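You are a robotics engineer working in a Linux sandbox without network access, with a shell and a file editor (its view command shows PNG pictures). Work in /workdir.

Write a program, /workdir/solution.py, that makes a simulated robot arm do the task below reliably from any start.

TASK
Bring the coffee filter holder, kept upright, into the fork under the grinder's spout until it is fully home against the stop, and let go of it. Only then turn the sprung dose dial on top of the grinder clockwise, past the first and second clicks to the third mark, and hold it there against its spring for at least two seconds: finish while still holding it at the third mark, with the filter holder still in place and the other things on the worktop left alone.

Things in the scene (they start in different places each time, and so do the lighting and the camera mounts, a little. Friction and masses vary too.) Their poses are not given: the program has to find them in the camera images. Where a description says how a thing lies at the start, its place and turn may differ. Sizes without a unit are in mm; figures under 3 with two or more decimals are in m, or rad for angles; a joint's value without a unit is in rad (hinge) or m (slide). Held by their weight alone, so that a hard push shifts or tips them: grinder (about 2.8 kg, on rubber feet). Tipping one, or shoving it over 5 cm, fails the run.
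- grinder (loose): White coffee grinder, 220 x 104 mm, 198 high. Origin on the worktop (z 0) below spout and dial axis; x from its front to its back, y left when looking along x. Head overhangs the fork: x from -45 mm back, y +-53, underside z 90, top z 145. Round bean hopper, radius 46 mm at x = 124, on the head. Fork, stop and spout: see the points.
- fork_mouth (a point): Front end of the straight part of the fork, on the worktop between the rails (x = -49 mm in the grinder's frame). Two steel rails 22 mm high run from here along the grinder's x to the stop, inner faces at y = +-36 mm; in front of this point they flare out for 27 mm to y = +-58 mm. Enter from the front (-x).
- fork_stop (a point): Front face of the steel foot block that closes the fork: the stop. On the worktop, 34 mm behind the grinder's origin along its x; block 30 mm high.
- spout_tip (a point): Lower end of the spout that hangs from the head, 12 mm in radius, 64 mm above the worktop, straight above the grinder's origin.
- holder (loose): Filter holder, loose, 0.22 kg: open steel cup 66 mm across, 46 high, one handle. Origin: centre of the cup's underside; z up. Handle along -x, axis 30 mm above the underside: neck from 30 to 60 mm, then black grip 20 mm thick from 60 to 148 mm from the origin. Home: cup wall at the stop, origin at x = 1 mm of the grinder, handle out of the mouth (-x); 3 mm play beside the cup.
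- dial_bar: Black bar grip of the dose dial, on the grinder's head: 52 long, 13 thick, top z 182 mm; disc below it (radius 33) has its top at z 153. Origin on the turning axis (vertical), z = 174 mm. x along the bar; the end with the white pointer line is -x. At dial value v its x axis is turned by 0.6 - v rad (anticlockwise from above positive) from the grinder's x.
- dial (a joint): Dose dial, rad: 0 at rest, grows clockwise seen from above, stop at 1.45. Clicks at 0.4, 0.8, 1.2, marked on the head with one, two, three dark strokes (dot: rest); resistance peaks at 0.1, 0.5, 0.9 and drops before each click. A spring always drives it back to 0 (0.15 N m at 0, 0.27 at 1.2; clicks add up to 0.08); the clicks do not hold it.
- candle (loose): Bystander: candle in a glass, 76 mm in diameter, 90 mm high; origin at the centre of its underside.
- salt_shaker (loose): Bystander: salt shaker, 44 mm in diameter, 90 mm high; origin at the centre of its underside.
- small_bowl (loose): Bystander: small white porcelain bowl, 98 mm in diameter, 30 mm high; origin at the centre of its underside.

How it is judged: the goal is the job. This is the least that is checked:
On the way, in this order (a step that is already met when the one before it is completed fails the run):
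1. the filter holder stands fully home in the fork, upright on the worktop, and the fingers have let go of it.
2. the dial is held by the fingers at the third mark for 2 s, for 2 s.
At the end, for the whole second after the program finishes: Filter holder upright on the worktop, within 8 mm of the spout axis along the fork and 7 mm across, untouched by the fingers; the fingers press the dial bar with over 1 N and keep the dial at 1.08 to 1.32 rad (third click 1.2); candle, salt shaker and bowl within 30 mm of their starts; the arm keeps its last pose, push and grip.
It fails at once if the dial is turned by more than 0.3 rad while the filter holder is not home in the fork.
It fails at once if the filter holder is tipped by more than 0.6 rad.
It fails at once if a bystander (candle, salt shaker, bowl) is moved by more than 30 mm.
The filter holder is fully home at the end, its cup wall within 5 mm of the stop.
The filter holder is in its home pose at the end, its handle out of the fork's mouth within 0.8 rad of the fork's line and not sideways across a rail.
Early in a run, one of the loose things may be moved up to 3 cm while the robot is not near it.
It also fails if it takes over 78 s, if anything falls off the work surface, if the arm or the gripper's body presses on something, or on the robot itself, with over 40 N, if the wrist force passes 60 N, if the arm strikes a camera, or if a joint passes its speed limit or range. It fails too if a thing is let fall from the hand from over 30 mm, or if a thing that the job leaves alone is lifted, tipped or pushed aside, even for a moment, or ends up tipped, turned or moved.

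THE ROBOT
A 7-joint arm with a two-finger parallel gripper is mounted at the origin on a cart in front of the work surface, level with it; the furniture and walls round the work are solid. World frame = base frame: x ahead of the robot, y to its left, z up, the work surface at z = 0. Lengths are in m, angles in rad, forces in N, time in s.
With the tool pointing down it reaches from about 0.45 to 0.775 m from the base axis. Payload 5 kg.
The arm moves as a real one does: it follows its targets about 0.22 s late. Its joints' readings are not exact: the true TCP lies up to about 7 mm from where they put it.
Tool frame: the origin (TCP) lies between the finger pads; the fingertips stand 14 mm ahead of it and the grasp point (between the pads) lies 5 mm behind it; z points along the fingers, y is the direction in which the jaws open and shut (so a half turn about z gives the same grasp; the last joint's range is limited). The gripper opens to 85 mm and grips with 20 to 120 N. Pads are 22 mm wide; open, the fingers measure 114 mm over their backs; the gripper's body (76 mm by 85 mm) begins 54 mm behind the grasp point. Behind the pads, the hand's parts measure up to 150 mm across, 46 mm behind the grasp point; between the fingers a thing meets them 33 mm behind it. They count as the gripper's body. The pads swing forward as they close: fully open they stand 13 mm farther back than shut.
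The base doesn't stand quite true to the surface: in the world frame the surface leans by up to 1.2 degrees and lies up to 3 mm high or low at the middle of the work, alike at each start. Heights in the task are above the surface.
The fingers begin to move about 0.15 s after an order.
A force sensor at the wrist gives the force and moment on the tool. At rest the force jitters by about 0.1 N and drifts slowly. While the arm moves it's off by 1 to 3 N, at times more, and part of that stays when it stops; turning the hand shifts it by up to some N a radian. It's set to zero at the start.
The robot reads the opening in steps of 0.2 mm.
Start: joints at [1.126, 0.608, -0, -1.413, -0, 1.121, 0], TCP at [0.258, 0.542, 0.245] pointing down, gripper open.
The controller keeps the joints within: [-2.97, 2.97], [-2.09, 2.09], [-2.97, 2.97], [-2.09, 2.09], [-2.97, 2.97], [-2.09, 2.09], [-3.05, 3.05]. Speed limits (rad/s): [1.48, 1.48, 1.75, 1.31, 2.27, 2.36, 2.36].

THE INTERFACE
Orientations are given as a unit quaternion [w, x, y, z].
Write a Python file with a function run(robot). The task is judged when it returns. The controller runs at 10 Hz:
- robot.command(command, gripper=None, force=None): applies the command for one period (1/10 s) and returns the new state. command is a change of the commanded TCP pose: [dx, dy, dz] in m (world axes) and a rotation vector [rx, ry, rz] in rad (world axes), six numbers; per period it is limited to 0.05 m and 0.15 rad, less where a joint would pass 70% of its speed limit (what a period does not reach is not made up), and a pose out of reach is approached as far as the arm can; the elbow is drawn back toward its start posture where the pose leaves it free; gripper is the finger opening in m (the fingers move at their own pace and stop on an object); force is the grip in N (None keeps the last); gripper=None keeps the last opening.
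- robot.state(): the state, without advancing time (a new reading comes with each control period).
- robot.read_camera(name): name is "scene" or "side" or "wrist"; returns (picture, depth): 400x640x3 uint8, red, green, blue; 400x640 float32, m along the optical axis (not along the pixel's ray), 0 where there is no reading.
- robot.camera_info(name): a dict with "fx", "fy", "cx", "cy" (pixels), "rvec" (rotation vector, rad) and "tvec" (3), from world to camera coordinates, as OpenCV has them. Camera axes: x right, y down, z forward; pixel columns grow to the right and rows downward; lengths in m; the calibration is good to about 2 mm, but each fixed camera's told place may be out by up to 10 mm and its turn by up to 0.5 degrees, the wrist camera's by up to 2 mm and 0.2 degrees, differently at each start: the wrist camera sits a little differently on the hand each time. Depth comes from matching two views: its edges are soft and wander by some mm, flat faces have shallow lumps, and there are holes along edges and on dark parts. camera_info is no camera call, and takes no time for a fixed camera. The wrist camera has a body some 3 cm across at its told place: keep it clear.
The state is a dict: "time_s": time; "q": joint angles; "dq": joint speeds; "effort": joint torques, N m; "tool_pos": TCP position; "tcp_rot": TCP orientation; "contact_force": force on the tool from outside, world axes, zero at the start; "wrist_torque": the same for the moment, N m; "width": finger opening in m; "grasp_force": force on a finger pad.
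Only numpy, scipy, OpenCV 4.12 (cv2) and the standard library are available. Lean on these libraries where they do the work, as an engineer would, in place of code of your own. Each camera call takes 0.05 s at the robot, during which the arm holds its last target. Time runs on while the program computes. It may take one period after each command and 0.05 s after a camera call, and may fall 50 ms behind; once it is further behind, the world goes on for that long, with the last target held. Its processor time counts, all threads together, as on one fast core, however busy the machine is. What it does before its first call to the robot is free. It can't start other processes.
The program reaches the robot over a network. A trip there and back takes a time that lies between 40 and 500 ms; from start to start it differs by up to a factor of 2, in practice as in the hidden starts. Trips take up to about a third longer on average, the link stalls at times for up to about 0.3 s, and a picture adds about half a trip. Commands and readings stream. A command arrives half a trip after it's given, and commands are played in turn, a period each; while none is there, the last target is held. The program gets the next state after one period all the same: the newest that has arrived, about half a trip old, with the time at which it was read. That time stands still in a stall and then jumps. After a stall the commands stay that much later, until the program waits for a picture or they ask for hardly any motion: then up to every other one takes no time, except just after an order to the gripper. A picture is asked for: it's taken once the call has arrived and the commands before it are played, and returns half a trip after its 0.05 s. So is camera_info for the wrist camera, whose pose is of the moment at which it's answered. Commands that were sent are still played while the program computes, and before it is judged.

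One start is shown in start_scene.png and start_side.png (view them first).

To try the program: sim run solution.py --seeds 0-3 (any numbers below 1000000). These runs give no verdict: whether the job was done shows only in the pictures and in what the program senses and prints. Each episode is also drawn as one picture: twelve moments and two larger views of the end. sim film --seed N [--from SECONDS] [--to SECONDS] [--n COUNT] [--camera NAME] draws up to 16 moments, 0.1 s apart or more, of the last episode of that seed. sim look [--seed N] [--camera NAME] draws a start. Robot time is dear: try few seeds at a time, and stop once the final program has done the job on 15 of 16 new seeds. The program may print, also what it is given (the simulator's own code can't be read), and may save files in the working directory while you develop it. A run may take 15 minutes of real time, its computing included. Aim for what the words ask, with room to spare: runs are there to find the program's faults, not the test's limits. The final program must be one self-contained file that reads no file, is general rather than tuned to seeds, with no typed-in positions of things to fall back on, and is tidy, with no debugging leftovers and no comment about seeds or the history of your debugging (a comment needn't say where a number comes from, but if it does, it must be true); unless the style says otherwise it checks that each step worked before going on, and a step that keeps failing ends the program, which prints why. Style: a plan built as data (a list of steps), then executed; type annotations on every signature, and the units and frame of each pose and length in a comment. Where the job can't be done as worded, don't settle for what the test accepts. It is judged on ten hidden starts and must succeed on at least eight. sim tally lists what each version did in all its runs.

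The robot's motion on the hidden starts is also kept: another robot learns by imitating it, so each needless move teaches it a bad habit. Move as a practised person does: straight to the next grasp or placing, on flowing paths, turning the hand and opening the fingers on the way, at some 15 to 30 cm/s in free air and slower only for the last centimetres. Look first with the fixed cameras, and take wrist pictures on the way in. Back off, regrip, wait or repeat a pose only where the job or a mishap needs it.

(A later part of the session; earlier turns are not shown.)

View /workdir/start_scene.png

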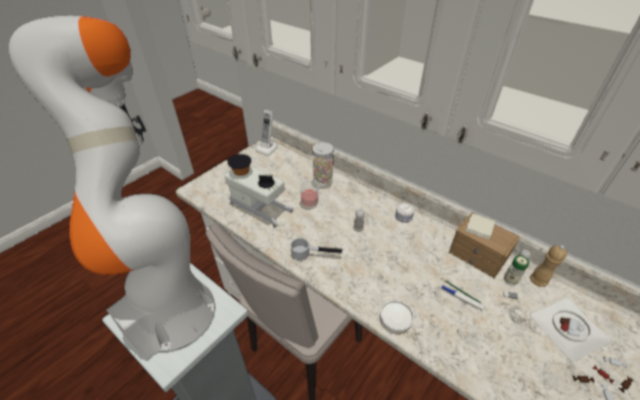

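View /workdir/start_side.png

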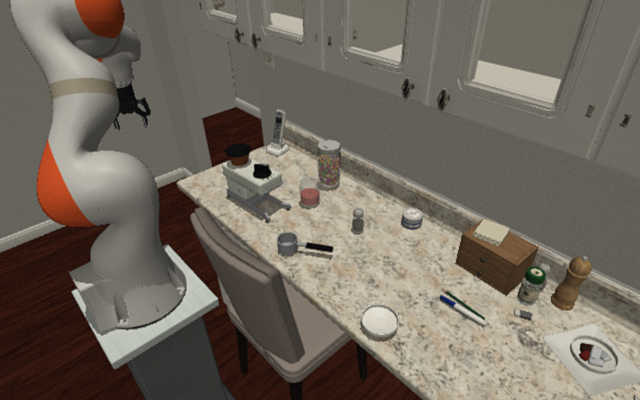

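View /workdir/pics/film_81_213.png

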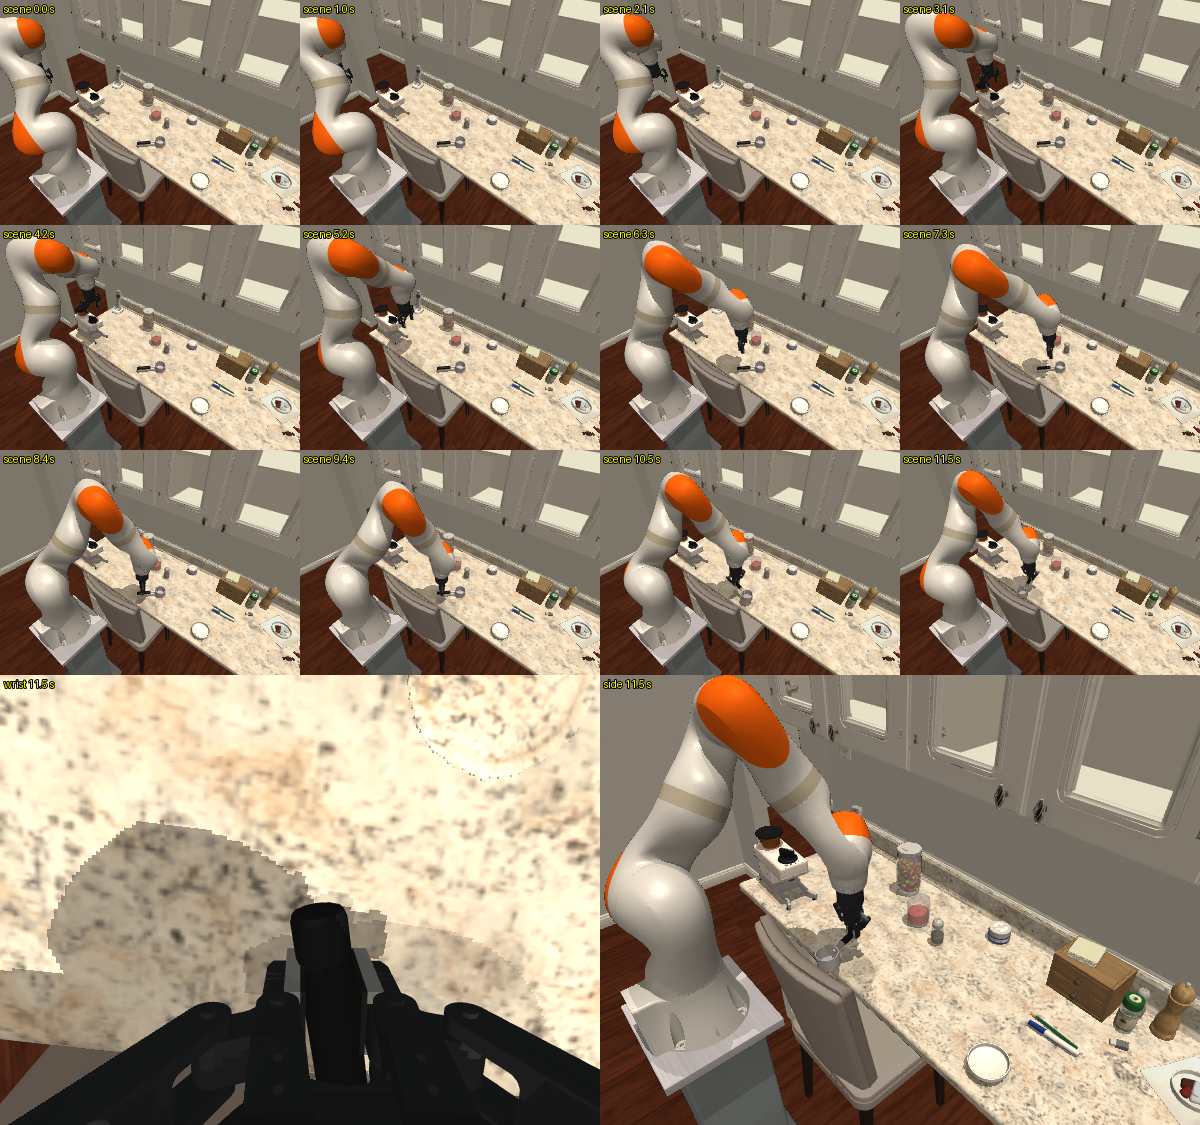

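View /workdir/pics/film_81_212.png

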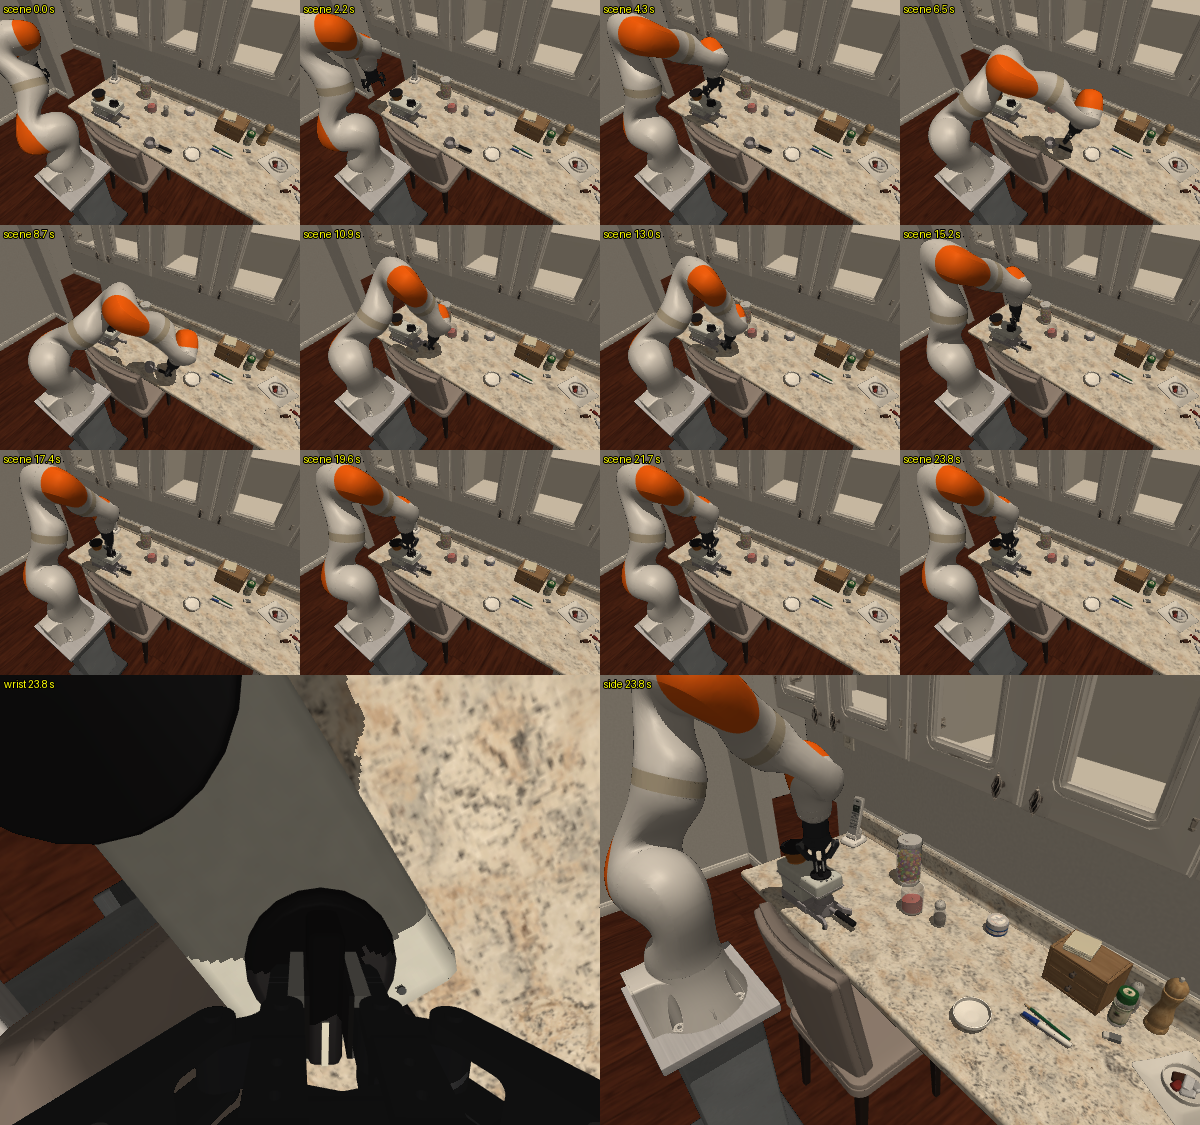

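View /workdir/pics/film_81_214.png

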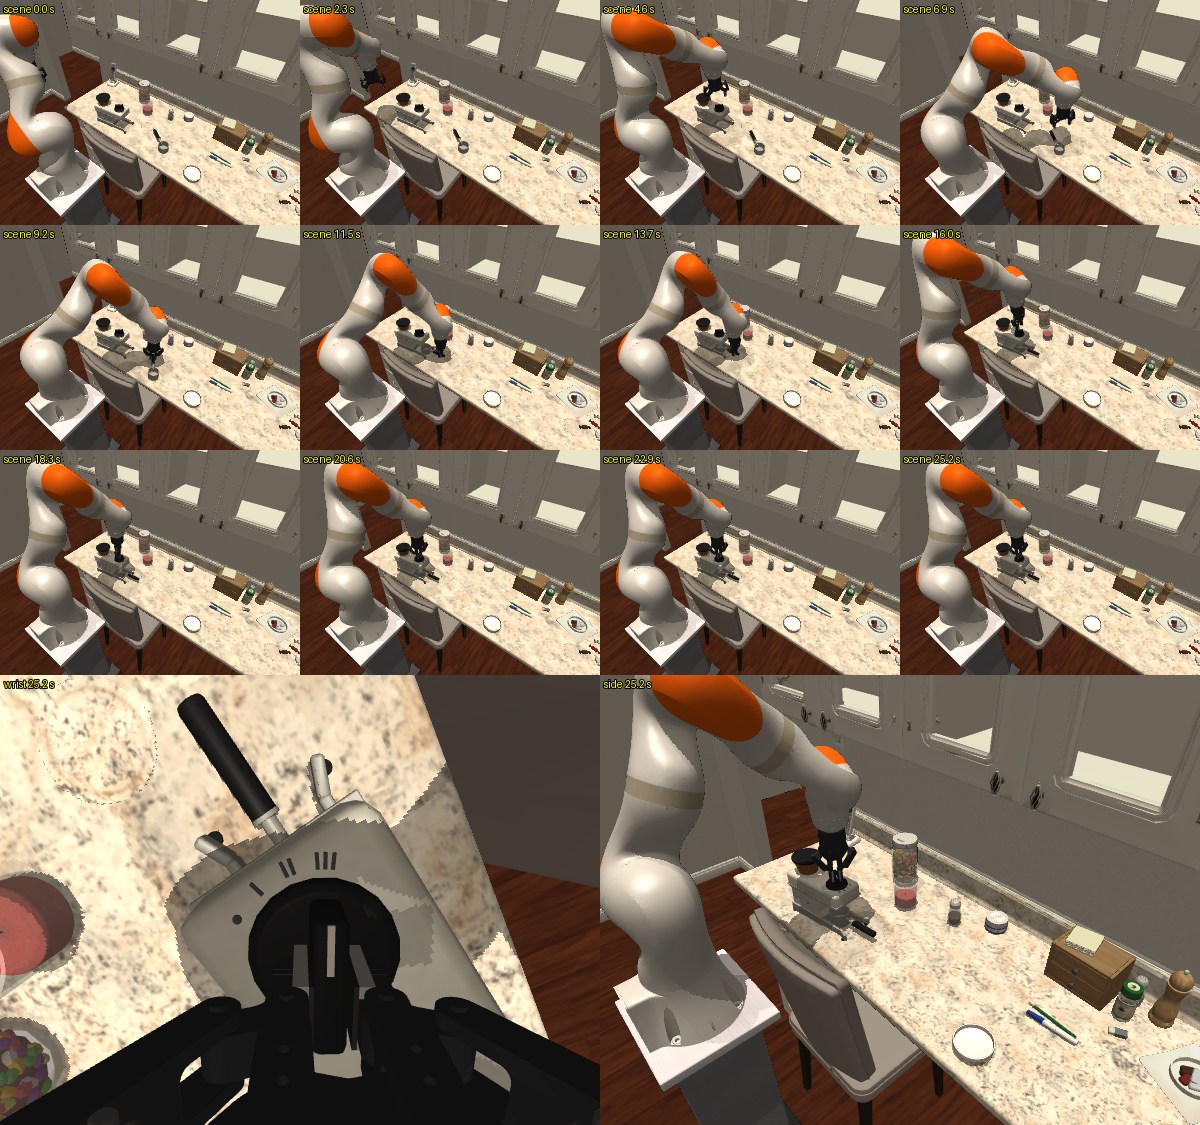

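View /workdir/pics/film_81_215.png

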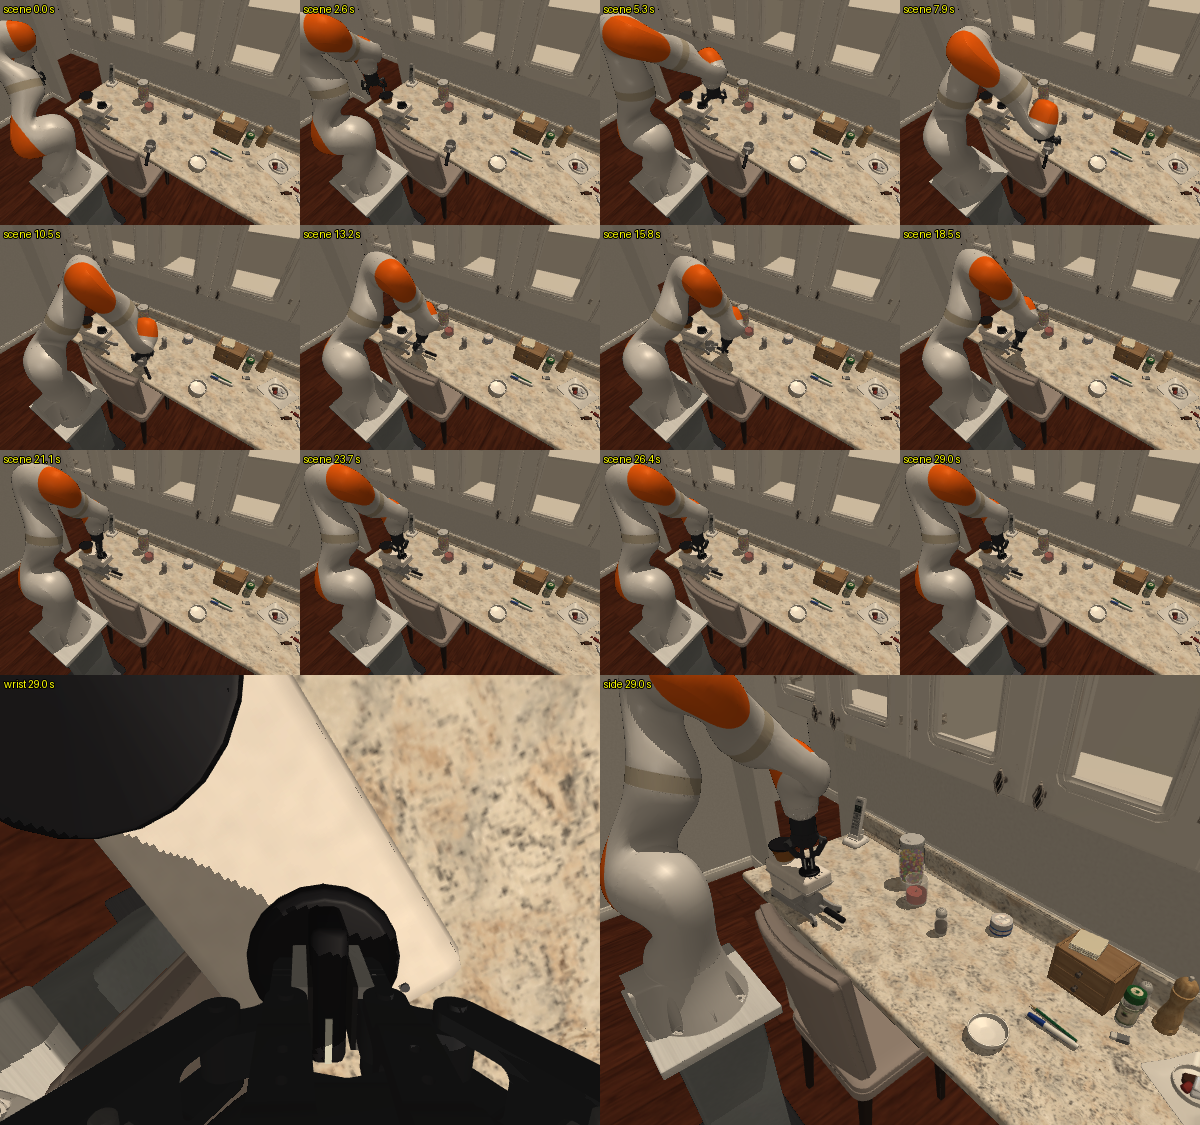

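```bash
cd /workdir && sim film --seed 213 --from 10.4 --to 11.5 --n 8 --camera side; ls data | head -100; cat offline.py; cat dry.py; cat dev.py
```

```text
picture: /workdir/pics/part_4_213.png
coarse.pkl
e_333216.pkl
e_333437.pkl
e_345328.pkl
e_360737.pkl
m_331978.pkl
m_336431.pkl
m_347635.pkl
m_357790.pkl
m_363711.pkl
m_364995.pkl
old
r_331978.pkl
r_336431.pkl
r_347635.pkl
r_357790.pkl
r_363711.pkl
r_364995.pkl
s000.pkl
s001.pkl
s002.pkl
s003.pkl
s004.pkl
s005.pkl
s006.pkl
s007.pkl
s008.pkl
s009.pkl
s010.pkl
s011.pkl
s012.pkl
s013.pkl
s014.pkl
s015.pkl
s016.pkl
s017.pkl
s018.pkl
s019.pkl
s020.pkl
s021.pkl
s022.pkl
s023.pkl
s024.pkl
s025.pkl
s026.pkl
s027.pkl
s028.pkl
s029.pkl
s030.pkl
s031.pkl
s032.pkl
s033.pkl
s034.pkl
s035.pkl
scenes.pkl
import os;os.environ['OPENBLAS_NUM_THREADS']='1'
import pickle,glob,time,sys,numpy as np,cv2
cv2.setNumThreads(1)
import solution as S
from scipy.spatial.transform import Rotation as Ro
np.set_printoptions(precision=3,suppress=True,linewidth=200)
class Fake:
    def __init__(s,d): s.d=d
    def state(s): return s.d['state']
    def read_camera(s,n): return s.d[n][0]
    def camera_info(s,n): return s.d[n][1]
def gdesc(G):
    g=G.tool
    a=Ro.from_matrix(g[:3,:3]@S.DOWN).as_euler('XYZ',degrees=True);return f"d={-g[0,3]*1e3:.0f} {'toward' if g[0,0]>0 else 'away  '} lean={-a[1]:4.0f} roll={a[0]:4.0f} sw={G.swing:5.2f}"
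if __name__=='__main__':
  scenes=[]
  for f in sorted(glob.glob('data/s0*.pkl')):
    job=S.Job(S.Arm(Fake(pickle.load(open(f,'rb')))));t=time.process_time()
    try:
        S.survey(job);t1=time.process_time();sc=job.scene;scenes.append(sc)
        print(f,gdesc(job.grasp),t1-t)
    except S.StepFailed as e: print(f,'FAIL',e)
  pickle.dump(scenes,open('data/scenes.pkl','wb'))
"""kinematic dry run of all free moves on recorded and random layouts"""
from offline import *
import copy
G=[]
def dry(sc,state):
    job=S.Job(S.Arm(Fake({'state':state})));job.scene=sc;arm=job.arm;out=[];M=[]
    def follow(P,*a):
        if not len(P): return
        B=B0=S.hand_balls(job.grasp.part.opening if cur in(S.grip_holder,S.stand_at_gate) else S.AJAR);last=P[-1];Q=[arm.pose]
        for p in np.repeat(np.vstack([P]+[last]*4),2,0): Q.append(Q[-1]+(p-Q[-1])*.32)
        n=len(P);P=np.array(Q)
        if cur in(S.seat_holder,) or cur is S.stand_at_gate and (job.grasp.part is S.CUP): 
            B=np.vstack([B,np.column_stack([S.local(job.grasp.tool,S.HOLDER_BALLS[:,:3]),S.HOLDER_BALLS[:,3]])])
        cup=np.array([S.local(sc.grinder,p[:3]+S.tool_axes(p)@np.linalg.inv(job.grasp.tool)[:3,3]) for p in P])
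        m=~((cup[:,0]>-.09)&(abs(cup[:,1])<.006)) if len(B)>len(B0) else np.ones(len(P),bool)
        r=min(sc.room(P,B0).min(),sc.room(P[m],B).min() if m.any() else 1);sl=S.joint_slack(P).min()
        out.append(f"{n/10:.1f}s r{r*1e3:3.0f} s{sl:5.2f}");arm.pose=last;M.append((r,sl,n/10))
        if cur is S.seat_holder:
            k=(cup[:,0]>-.11)&(cup[:,0]<-.02)&(abs(cup[:,1])<.06)&(cup[:,2]<.022);c=cup[k].copy();c[:,2]=.012;G.append((S.grinder_distance(c)-.033).min());out[-1]+=f' rail {G[-1]*1e3:.1f}'
    def tool():
        T=S.frame(*arm.pose[:3]);T[:3,:3]=S.tool_axes(arm.pose);return T
    C=S.Cloud(np.eye(4),np.zeros((3,3)),np.zeros(3))
    arm.tool=tool;arm.follow=follow;arm.look=lambda n:C;S.make_cloud=lambda v:C;S.grinder_shift=lambda *a:np.zeros(3);arm.settle=lambda:None;arm.look_wrist=lambda:C;arm.await_grip=arm.holds=lambda g:True;arm.open_fingers=lambda:None;arm.step=lambda *a:None
    S.find=S.fit=lambda sh,c,near:near;S.creep_home=lambda j:None;S.clutter_map=lambda *a:1.
    g=''
    for cur in(lambda j:S.plan_grasp(j,.3),S.sight_grinder,S.sight_holder,S.grip_holder,S.stand_at_gate,S.change_grip,S.seat_holder,S.let_go,S.sight_dial,S.grip_bar):
        try: cur(job)
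        except S.StepFailed as e: out.append(f'FAIL {cur.__name__} {e}');return g,out,None
        if cur in(S.grip_holder,S.change_grip): arm.state=dict(arm.state,width=job.grasp.part.opening)
        if cur is S.sight_holder: g=gdesc(job.grasp)+(' REGRIP' if (job.grasp.part is S.CUP) else '')
    return g,out,np.array(M)
if __name__=='__main__':
    state=pickle.load(open('data/s000.pkl','rb'))['state'];scenes=pickle.load(open('data/scenes.pkl','rb'))
    rng=np.random.default_rng(0);n=0;reg=0;T=[];bad=0
    for i in range(36+int(sys.argv[1])):
        sc=copy.copy(scenes[i%36])
        while i>=36:
            sc.grinder=S.frame(rng.uniform(.41,.525),rng.uniform(-.02,.29),0,rng.uniform(1.3,1.8))
            sc.holder=S.frame(rng.uniform(.385,.53),rng.uniform(-.44,-.07),0,rng.uniform(-np.pi,np.pi))
            c=(sc.holder[:3,:3]@S.HOLDER_BALLS[:,:3].T).T+sc.holder[:3,3];gp=(sc.holder@S.frame(-.1))[:2,3]
            cl=S.ndimage.map_coordinates(sc.clutter,((c-S.SPACE[0])/S.VOXEL-.5).T,order=1)-S.HOLDER_BALLS[:,3]
            if cl.min()>.03 and (S.grinder_distance(S.local(sc.grinder,c))-S.HOLDER_BALLS[:,3]).min()>.005 and np.hypot(*gp)>.39 and gp[0]<.58 and np.linalg.norm((sc.holder-sc.grinder)[:2,3])>.15: break
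        d=f"{i} g{sc.grinder[:2,3]} {S.heading(sc.grinder):.2f} h{sc.holder[:2,3]} {S.heading(sc.holder):.2f}"
        g,out,M=dry(sc,state);reg+='REGRIP' in g
        if M is not None:T.append(M[:,2].sum())
        if M is None or M[:-1,0].min()<.005 or M[-1,0]<.002 or M[:,1].min()<-.02 or T[-1]>15.5 or G[-1]<.0015: print(d,g,' | '.join(out));bad+=1
    print('rail',np.percentile(G,[0,1,5,50])*1e3,'regrips',reg,'flagged',bad,'T',np.percentile(T,[5,50,95,100]))
import sys; sys.path.insert(0,'/workdir')
import pickle, numpy as np, traceback, dataclasses
import solution as S
from scipy.spatial.transform import Rotation as Ro
np.set_printoptions(precision=1,suppress=True,linewidth=200)
class Tap:
    def __init__(s,r): s.r=r;s.log=[];s.pics=[]
    def state(s): return s.r.state()
    def command(s,c,gripper=None,force=None):
        st=s.r.command(c,gripper=gripper,force=force);s.log.append((np.array(c),gripper,st));return st
    def read_camera(s,n):
        p=s.r.read_camera(n);s.pics.append([n,p,None,s.r.state()]);return p
    def camera_info(s,n):
        i=s.r.camera_info(n);s.pics[-1][2]=i;return i
def rel(a,b):
    d=np.linalg.inv(a)@b;return f"{d[:3,3]*1e3} {S.heading(d):.3f}"
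def gdesc(G):
    g=G.tool;a=Ro.from_matrix(g[:3,:3]@S.DOWN).as_euler('XYZ',degrees=True);return f"d={-g[0,3]*1e3:.0f} {'toward' if g[0,0]>0 else 'away'} lean={-a[1]:.0f} roll={a[0]:.0f} sw={G.swing:.2f}"
def run(robot,hook=None):
    t=Tap(robot);notes=[];jobs=[];marks=[]
    find=S.find
    def spy(shape,cloud,near=None):
        r=find(shape,cloud,near)
        notes.append(f"{shape.name[0]}:{rel(near,r) if near is not None else rel(np.eye(4),r)}");return r
    S.find=spy;gs=S.grinder_shift
    def spy2(*a):
        r=gs(*a);notes.append(f'shift {None if r is None else r*1e3}');return r
    S.grinder_shift=spy2
    def wrap(step):
        def act(job):
            jobs[:]=[job];n=len(t.log)
            if hook: hook(step.name,job)
            try: step.action(job)
            finally:
                F=np.array([l[2]['contact_force'] for l in t.log[n:]]).reshape(-1,3);marks.append((step.name,n,len(t.log)))
                nm=getattr(step.action,'__name__',step.name.split()[0]+'_dial')
                if nm=='calibrate_camera': notes.append(str(job.arm.camera_shift*1e3))
                if nm in('sight_holder',) or nm=='change_grip' and len(F): notes.append(gdesc(job.grasp)+' '+job.grasp.part.name)
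                if nm=='seat_holder': notes.append(f'cup {job.cup()*1e3} w {job.arm.state["width"]*1e3:.1f}')
                if nm=='sight_dial': notes.append('holder in grinder '+rel(job.scene.grinder,job.scene.holder))
                if nm in('turn_dial','hold_dial'): notes.append(f'F {job.arm.force()} Mz {job.arm.state["wrist_torque"][2]-job.idle_torque:.2f} w {job.arm.state["width"]*1e3:.1f} yawerr {S.hand_pose(job.arm.tool())[3]-S.on_bar(job.scene.grinder,1.2,job.flip)[3]:.3f} q7 {job.arm.state["q"][6]:.2f}')
                if len(F) or notes: print(f"{robot.state()['time_s']:5.1f} {nm:14s} Fmax {np.linalg.norm(F,axis=1).max() if len(F) else 0:4.1f}",' | '.join(notes))
                notes.clear()
        return dataclasses.replace(step,action=act)
    plan=S.PLAN;S.PLAN=[wrap(s) for s in plan]
    try: S.run(t)
    except Exception: print(traceback.format_exc())
    finally:
        S.PLAN=plan;S.find=find;S.grinder_shift=gs
    for n in('wrist','side'): t.read_camera(n);t.camera_info(n)
    Q=np.array([l[2]['q'] for l in t.log]);print('max|q|',np.abs(Q).max(0).round(2).tolist())
    key=f"{abs([p for p in t.pics if p[0]=='scene'][0][2]['tvec'][1])*1e6:.0f}";print('key',key)
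    pickle.dump((t.log,t.pics),open(f'/workdir/data/r_{key}.pkl','wb'))
    pickle.dump((marks,jobs[0].scene.grinder,jobs[0].scene.holder,jobs[0].arm.camera_shift),open(f'/workdir/data/m_{key}.pkl','wb'))
```

View /workdir/pics/part_4_213.png

```bash
cd /workdir && cat > chair.py <<'E'
from offline import *
for k in (0,5,11,20):
    d=pickle.load(open(f'data/s{k:03d}.pkl','rb'));job=S.Job(S.Arm(Fake(d)))
    c=S.merged([S.make_cloud(job.arm.look(n)) for n in S.FIXED_CAMERAS]);P=c.points
    m=(P[:,0]<.36)&(P[:,0]>.17)&(abs(P[:,1]+.1)<.4)&(P[:,2]<.2)
    Q=P[m];print('seed',k)
    for y in np.arange(-.4,.25,.05):
        row=[]
        for x in np.arange(.22,.37,.01):
            q=Q[(abs(Q[:,1]-y)<.025)&(abs(Q[:,0]-x)<.005)]
            row.append(f'{np.percentile(q[:,2],90)*1e3:4.0f}' if len(q)>3 else '   .')
        print(f'{y:5.2f}',''.join(row))
E
python3 chair.py
```

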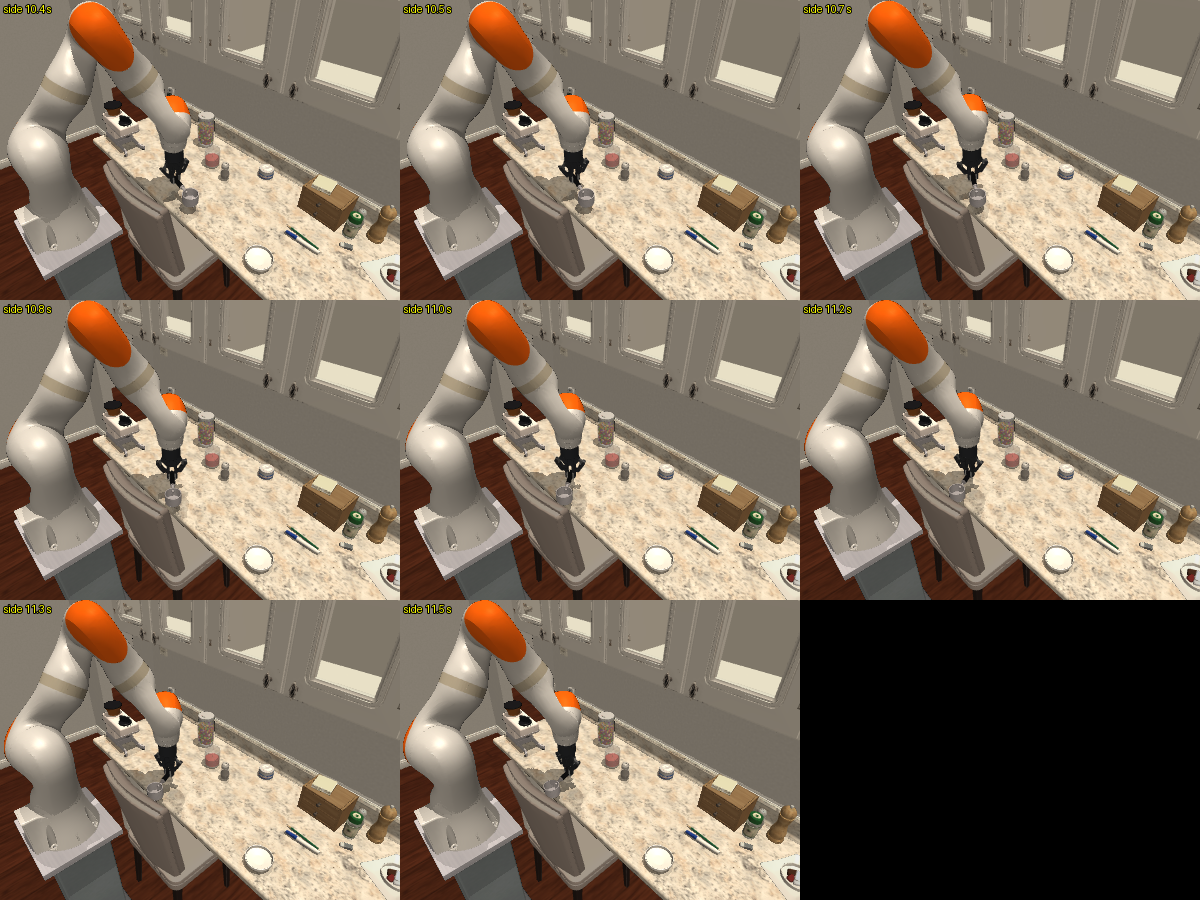

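```text
seed 0
-0.40    .   .   .   .   .   .   .   .   .   .   .   .   .   1   5
-0.35    .   .   .   .   .   .   .   .   .   .   .   .   .   2   5
-0.30    . 107 108 115 115 109  91  44  -5   .   .   .   .  -1   1
-0.25  113 116 128 131 129 120 108  92  42  18   .   .   6   2   3
-0.20  123 133 134 134 128 117 103   .   .   .   .  21  12   4   3
-0.15  133 134 132 128 117 111   .   .   .   .   .   .   6   5  10
-0.10  133 133 130 122 109   .   .   .   .   .   .   .   4   4   8
-0.05  135 135 133 129 116  97   .   .   .   .   .   .   .   2   5
-0.00  134 136 132 130 127 116   .   .   .   .   .   .   .  -3  -0
 0.05  122 132 133 130 126 120 110   .   .   .   .   .   .   1   4
 0.10    . 116 130 130 128 120 111  92   .  45   .   .   .  -0   2
 0.15    .   .   .   .  89   .   .   .   .   .   .  19  15   1   2
 0.20    .   .   .   .   .   .   .   .   .   .   .   .  15   7   4
seed 5
-0.40    .   .   .   .   .   .   .   .   .   .   .   .   3   6   6
-0.35    .   .   .   .   .   .   .   .   .   .   .   .  -2   1   3
-0.30  105 107 112 114 112 106  91  23   .   .   .   .   3   6   6
-0.25  115 123 128 131 129 121 109  77  37  41   .  31   4   5   6
-0.20  133 134 132 129 121 101   .   .   .   .   .  18   4   2  22
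-0.15  136 136 134 127 109   .   .   .   .   .   .   1   0   4   6
-0.10  138 136 132 123   .   .   .   .   .   .   .   .   3   4   4
-0.05  138 134 130 121 100  83   .   .   .   .   .   .   2   5   4
-0.00  133 135 134 127 111  95   .   .   .   .   .   .  -1   1   5
 0.05  125 132 135 133 127 117   .   .   5   .   .   .  -5  -1   1
 0.10  109 118 127 130 126 117 104  87   .   .   .   .  -4   2   4
 0.15    .   .   .   .   .   .  83  78  52   .   .   .   3   4   4
 0.20    .   .   .   .   .   .   .   .   .  38  22   2   5   5   3
seed 11
-0.40    .   .   .   .   .   .   .   .   .   .   .   .   1   2   3
-0.35    .   .   .   .   .   .   .   .   .   .   .   .  -0   4   3
-0.30  110 112 115 119 116 111 102  53   1   .   .  -8   1   2   5
-0.25  117 126 129 131 130 121 108  82  56  -2  27  13   3   5  32
-0.20  132 132 129 124 119 105   .   .   .   .  12   0   1   8   9
-0.15  133 131 128 120 106   .   .   .   .   .   .  12   2   4   6
-0.10  133 130 123 116  98   .   .   .   .   .   .   .   0   5   6
-0.05  136 136 133 122  98   .   .   .   .   .   .  -4   0   1   4
-0.00  135 134 133 130 123   .   .   .   .   .   .   .   1   4   3
 0.05  128 132 130 126 121 112  96   .   .   .   .   .  -1   2   1
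 0.10  114 124 126 125 120 112 100  88   .   .   .  -4   1   5   7
 0.15    .   .   .   .   .   .   .  83   .   .  31   4   1   4   5
 0.20    .   .   .   .   .   .   .   .   .   .  34  18   7   7   6
seed 20
-0.40    .   .   .   .   .   .   .   .   .   .   .   .   .   2   4
-0.35    .   .   .   .   .   .   .   .   .   .   .   .   .   2   4
-0.30  104 110 111 119 120 113 100  75   2   .   .   .   .   2   4
-0.25  114 119 130 132 126 117 109   .  79  39   .  30  12   4   6
-0.20  123 133 134 130 122 113  98   .   .   .   .   .  12   2   3
-0.15  135 136 134 129 117 101   .   .   .   .   .   .   2   1   1
-0.10  136 134 130 119   .   .   .   .   .   .   .   .   .   1   3
-0.05  134 134 131 124 114  92   .   .   .   .   .   .   .   5   6
-0.00  130 132 130 129 124 114   .   .   .   .   .   .   .   4   7
 0.05  120 129 132 133 132 128 119   .   .   .   .   .   .  -1   2
 0.10    . 115 124 128 131 126 121   .   .   .   .   .   5   2   4
 0.15    .   .   .   .   .   .   .   .   .   .   .   .  21   3   3
 0.20    .   .   .   .   .   .   .   .   .   .   .  14   4   5   4
```

```bash
cd /workdir && cat > chair2.py <<'E'
from offline import *
# chair as the wrist camera saw it in recorded runs
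A=[]
for f in glob.glob('data/r_*.pkl')+glob.glob('data/old/r_*.pkl'):
    try: log,pics=pickle.load(open(f,'rb'))[:2]
    except Exception as e: continue
    for p in pics:
        if p[0]=='wrist' and p[2] is not None:
            v=S.View(*p[1],p[2]);r,c=np.nonzero(v.depth>.17);P=v.unproject(r[::3],c[::3])
            A.append(P[(P[:,0]<.36)&(P[:,0]>.17)&(P[:,2]<.15)&(P[:,2]>-.1)&(P[:,1]>-.4)&(P[:,1]<.25)])
P=np.vstack(A);print(len(P))
print('y \\ z ',' '.join(f'{z:5.2f}' for z in np.arange(-.06,.14,.02)))
for y in np.arange(-.35,.22,.05):
    row=[]
    for z in np.arange(-.06,.14,.02):
        q=P[(abs(P[:,1]-y)<.025)&(abs(P[:,2]-z)<.005)&(P[:,0]<.335)]
        row.append(f'{np.median(q[:,0]):5.3f}' if len(q)>20 else '    .')
    print(f'{y:5.2f} ',' '.join(row))
E
python3 chair2.py
cat > chair3.py <<'E'
from dry import *
import dry as D
state=pickle.load(open('data/s000.pkl','rb'))['state'];scenes=pickle.load(open('data/scenes.pkl','rb'))
rec=[]
ltg=S.legs_to_gate
def spy(job,enter):
    L=ltg(job,enter);P=L[1][0];c=P[:,:3]+S.tool_axes(P)@np.linalg.inv(job.grasp.tool)[:3,3];rec.append(c);return L
S.legs_to_gate=spy
def one(sc):
    rec.clear();g,out,M=dry(sc,state)
    if not rec: return None
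    c=rec[0];k=c[:,0].argmin();return c[k],g
R=[]
for i in range(36):
    sc=copy.copy(scenes[i]);h=sc.holder.copy();c,g=one(sc);R.append(c[0]-.033)
    if c[0]-.033<.345: print(i,h[:2,3],f'{S.heading(h):.2f}',g,'cup edge x %.3f y %.2f z %.3f'%(c[0]-.033,c[1],c[2]))
print(np.sort(R))
E
python3 chair3.py
```

```text
673288
y \ z  -0.06 -0.04 -0.02  0.00  0.02  0.04  0.06  0.08  0.10  0.12
-0.35      .     .     .     .     . 0.320     .     .     .     .
-0.30  0.298 0.302 0.300 0.297 0.296 0.294 0.291 0.286 0.283 0.268
-0.25  0.311 0.308 0.304 0.300 0.297 0.293 0.290 0.285 0.279 0.268
-0.20  0.303 0.300 0.296 0.293 0.289 0.286 0.282 0.278 0.273 0.262
-0.15  0.295 0.292 0.288 0.285 0.282 0.278 0.275 0.272 0.267 0.257
-0.10  0.293 0.289 0.286 0.282 0.279 0.275 0.272 0.268 0.263 0.252
-0.05  0.297 0.293 0.290 0.287 0.284 0.281 0.276 0.272 0.267 0.257
-0.00  0.302 0.299 0.296 0.293 0.289 0.286 0.283 0.280 0.274 0.262
 0.05  0.310 0.306 0.303 0.300 0.296 0.293 0.289 0.286 0.280 0.268
 0.10  0.314 0.311 0.307 0.304 0.301 0.298 0.294 0.290 0.285 0.272
 0.15      . 0.327     .     .     .     .     .     .     .     .
 0.20      .     .     .     .     .     .     .     .     .     .
0 [ 0.404 -0.24 ] -1.89 d=116 away   lean=  -0 roll=  -0 sw= 0.00 cup edge x 0.320 y -0.13 z 0.030
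1 [ 0.492 -0.367] -1.05 d=116 away   lean=  -0 roll=  -0 sw= 0.00 cup edge x 0.338 y -0.24 z 0.030
3 [ 0.491 -0.355] -1.68 d=116 away   lean=  -0 roll=  -0 sw= 0.00 cup edge x 0.326 y -0.16 z 0.032
4 [ 0.41  -0.298] -2.43 d=116 away   lean=  -0 roll=  -0 sw= 0.00 cup edge x 0.323 y -0.18 z 0.026
5 [ 0.437 -0.315] -1.02 d=116 away   lean=  -0 roll=  -0 sw= 0.12 cup edge x 0.284 y -0.12 z 0.035
9 [ 0.435 -0.372] -0.99 d=105 away   lean=   8 roll=  -0 sw= 0.00 cup edge x 0.314 y -0.23 z 0.041
12 [ 0.509 -0.239] -0.84 d=116 away   lean=  -0 roll=  -0 sw= 0.12 cup edge x 0.287 y -0.12 z 0.021
13 [ 0.451 -0.126] -1.90 d=116 away   lean=  -0 roll=   6 sw= 0.00 cup edge x 0.300 y -0.01 z 0.024
14 [ 0.446 -0.372] -0.82 d=116 away   lean=  -0 roll=  -6 sw= 0.00 cup edge x 0.314 y -0.32 z 0.036
15 [ 0.406 -0.3  ] -1.59 d=127 away   lean=  -0 roll=  -0 sw= 0.24 cup edge x 0.288 y -0.13 z 0.022
19 [ 0.502 -0.367] -0.90 d=116 away   lean=   8 roll=  -0 sw= 0.12 cup edge x 0.287 y -0.11 z 0.039
24 [ 0.393 -0.334] -1.75 d=116 away   lean=  -0 roll=   6 sw= 0.00 cup edge x 0.308 y -0.19 z 0.020
25 [ 0.501 -0.327] -1.13 d=116 away   lean=  -0 roll=   6 sw= 0.00 cup edge x 0.302 y -0.19 z 0.021
27 [ 0.435 -0.172] -1.75 d=116 away   lean=  -8 roll=  -0 sw= 0.00 cup edge x 0.310 y -0.14 z 0.033
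28 [ 0.394 -0.223] -1.44 d=127 away   lean=  16 roll= -12 sw= 0.24 cup edge x 0.286 y -0.13 z 0.022
30 [ 0.42  -0.299] -1.20 d=127 away   lean=  -8 roll=  -0 sw= 0.00 cup edge x 0.300 y -0.17 z 0.025
32 [ 0.434 -0.361] -1.00 d=116 away   lean=  -0 roll=  -0 sw= 0.12 cup edge x 0.303 y -0.18 z 0.027
34 [ 0.426 -0.243] -1.45 d=116 away   lean=  -0 roll=  -0 sw= 0.00 cup edge x 0.309 y -0.15 z 0.028
[0.284 0.286 0.287 0.287 0.288 0.3   0.3   0.302 0.303 0.308 0.309 0.31  0.314 0.314 0.32  0.323 0.326 0.338 0.357 0.358 0.364 0.365 0.365 0.369 0.371 0.372 0.377 0.391 0.397 0.399 0.4   0.401 0.405
 0.408 0.437 0.439]
```

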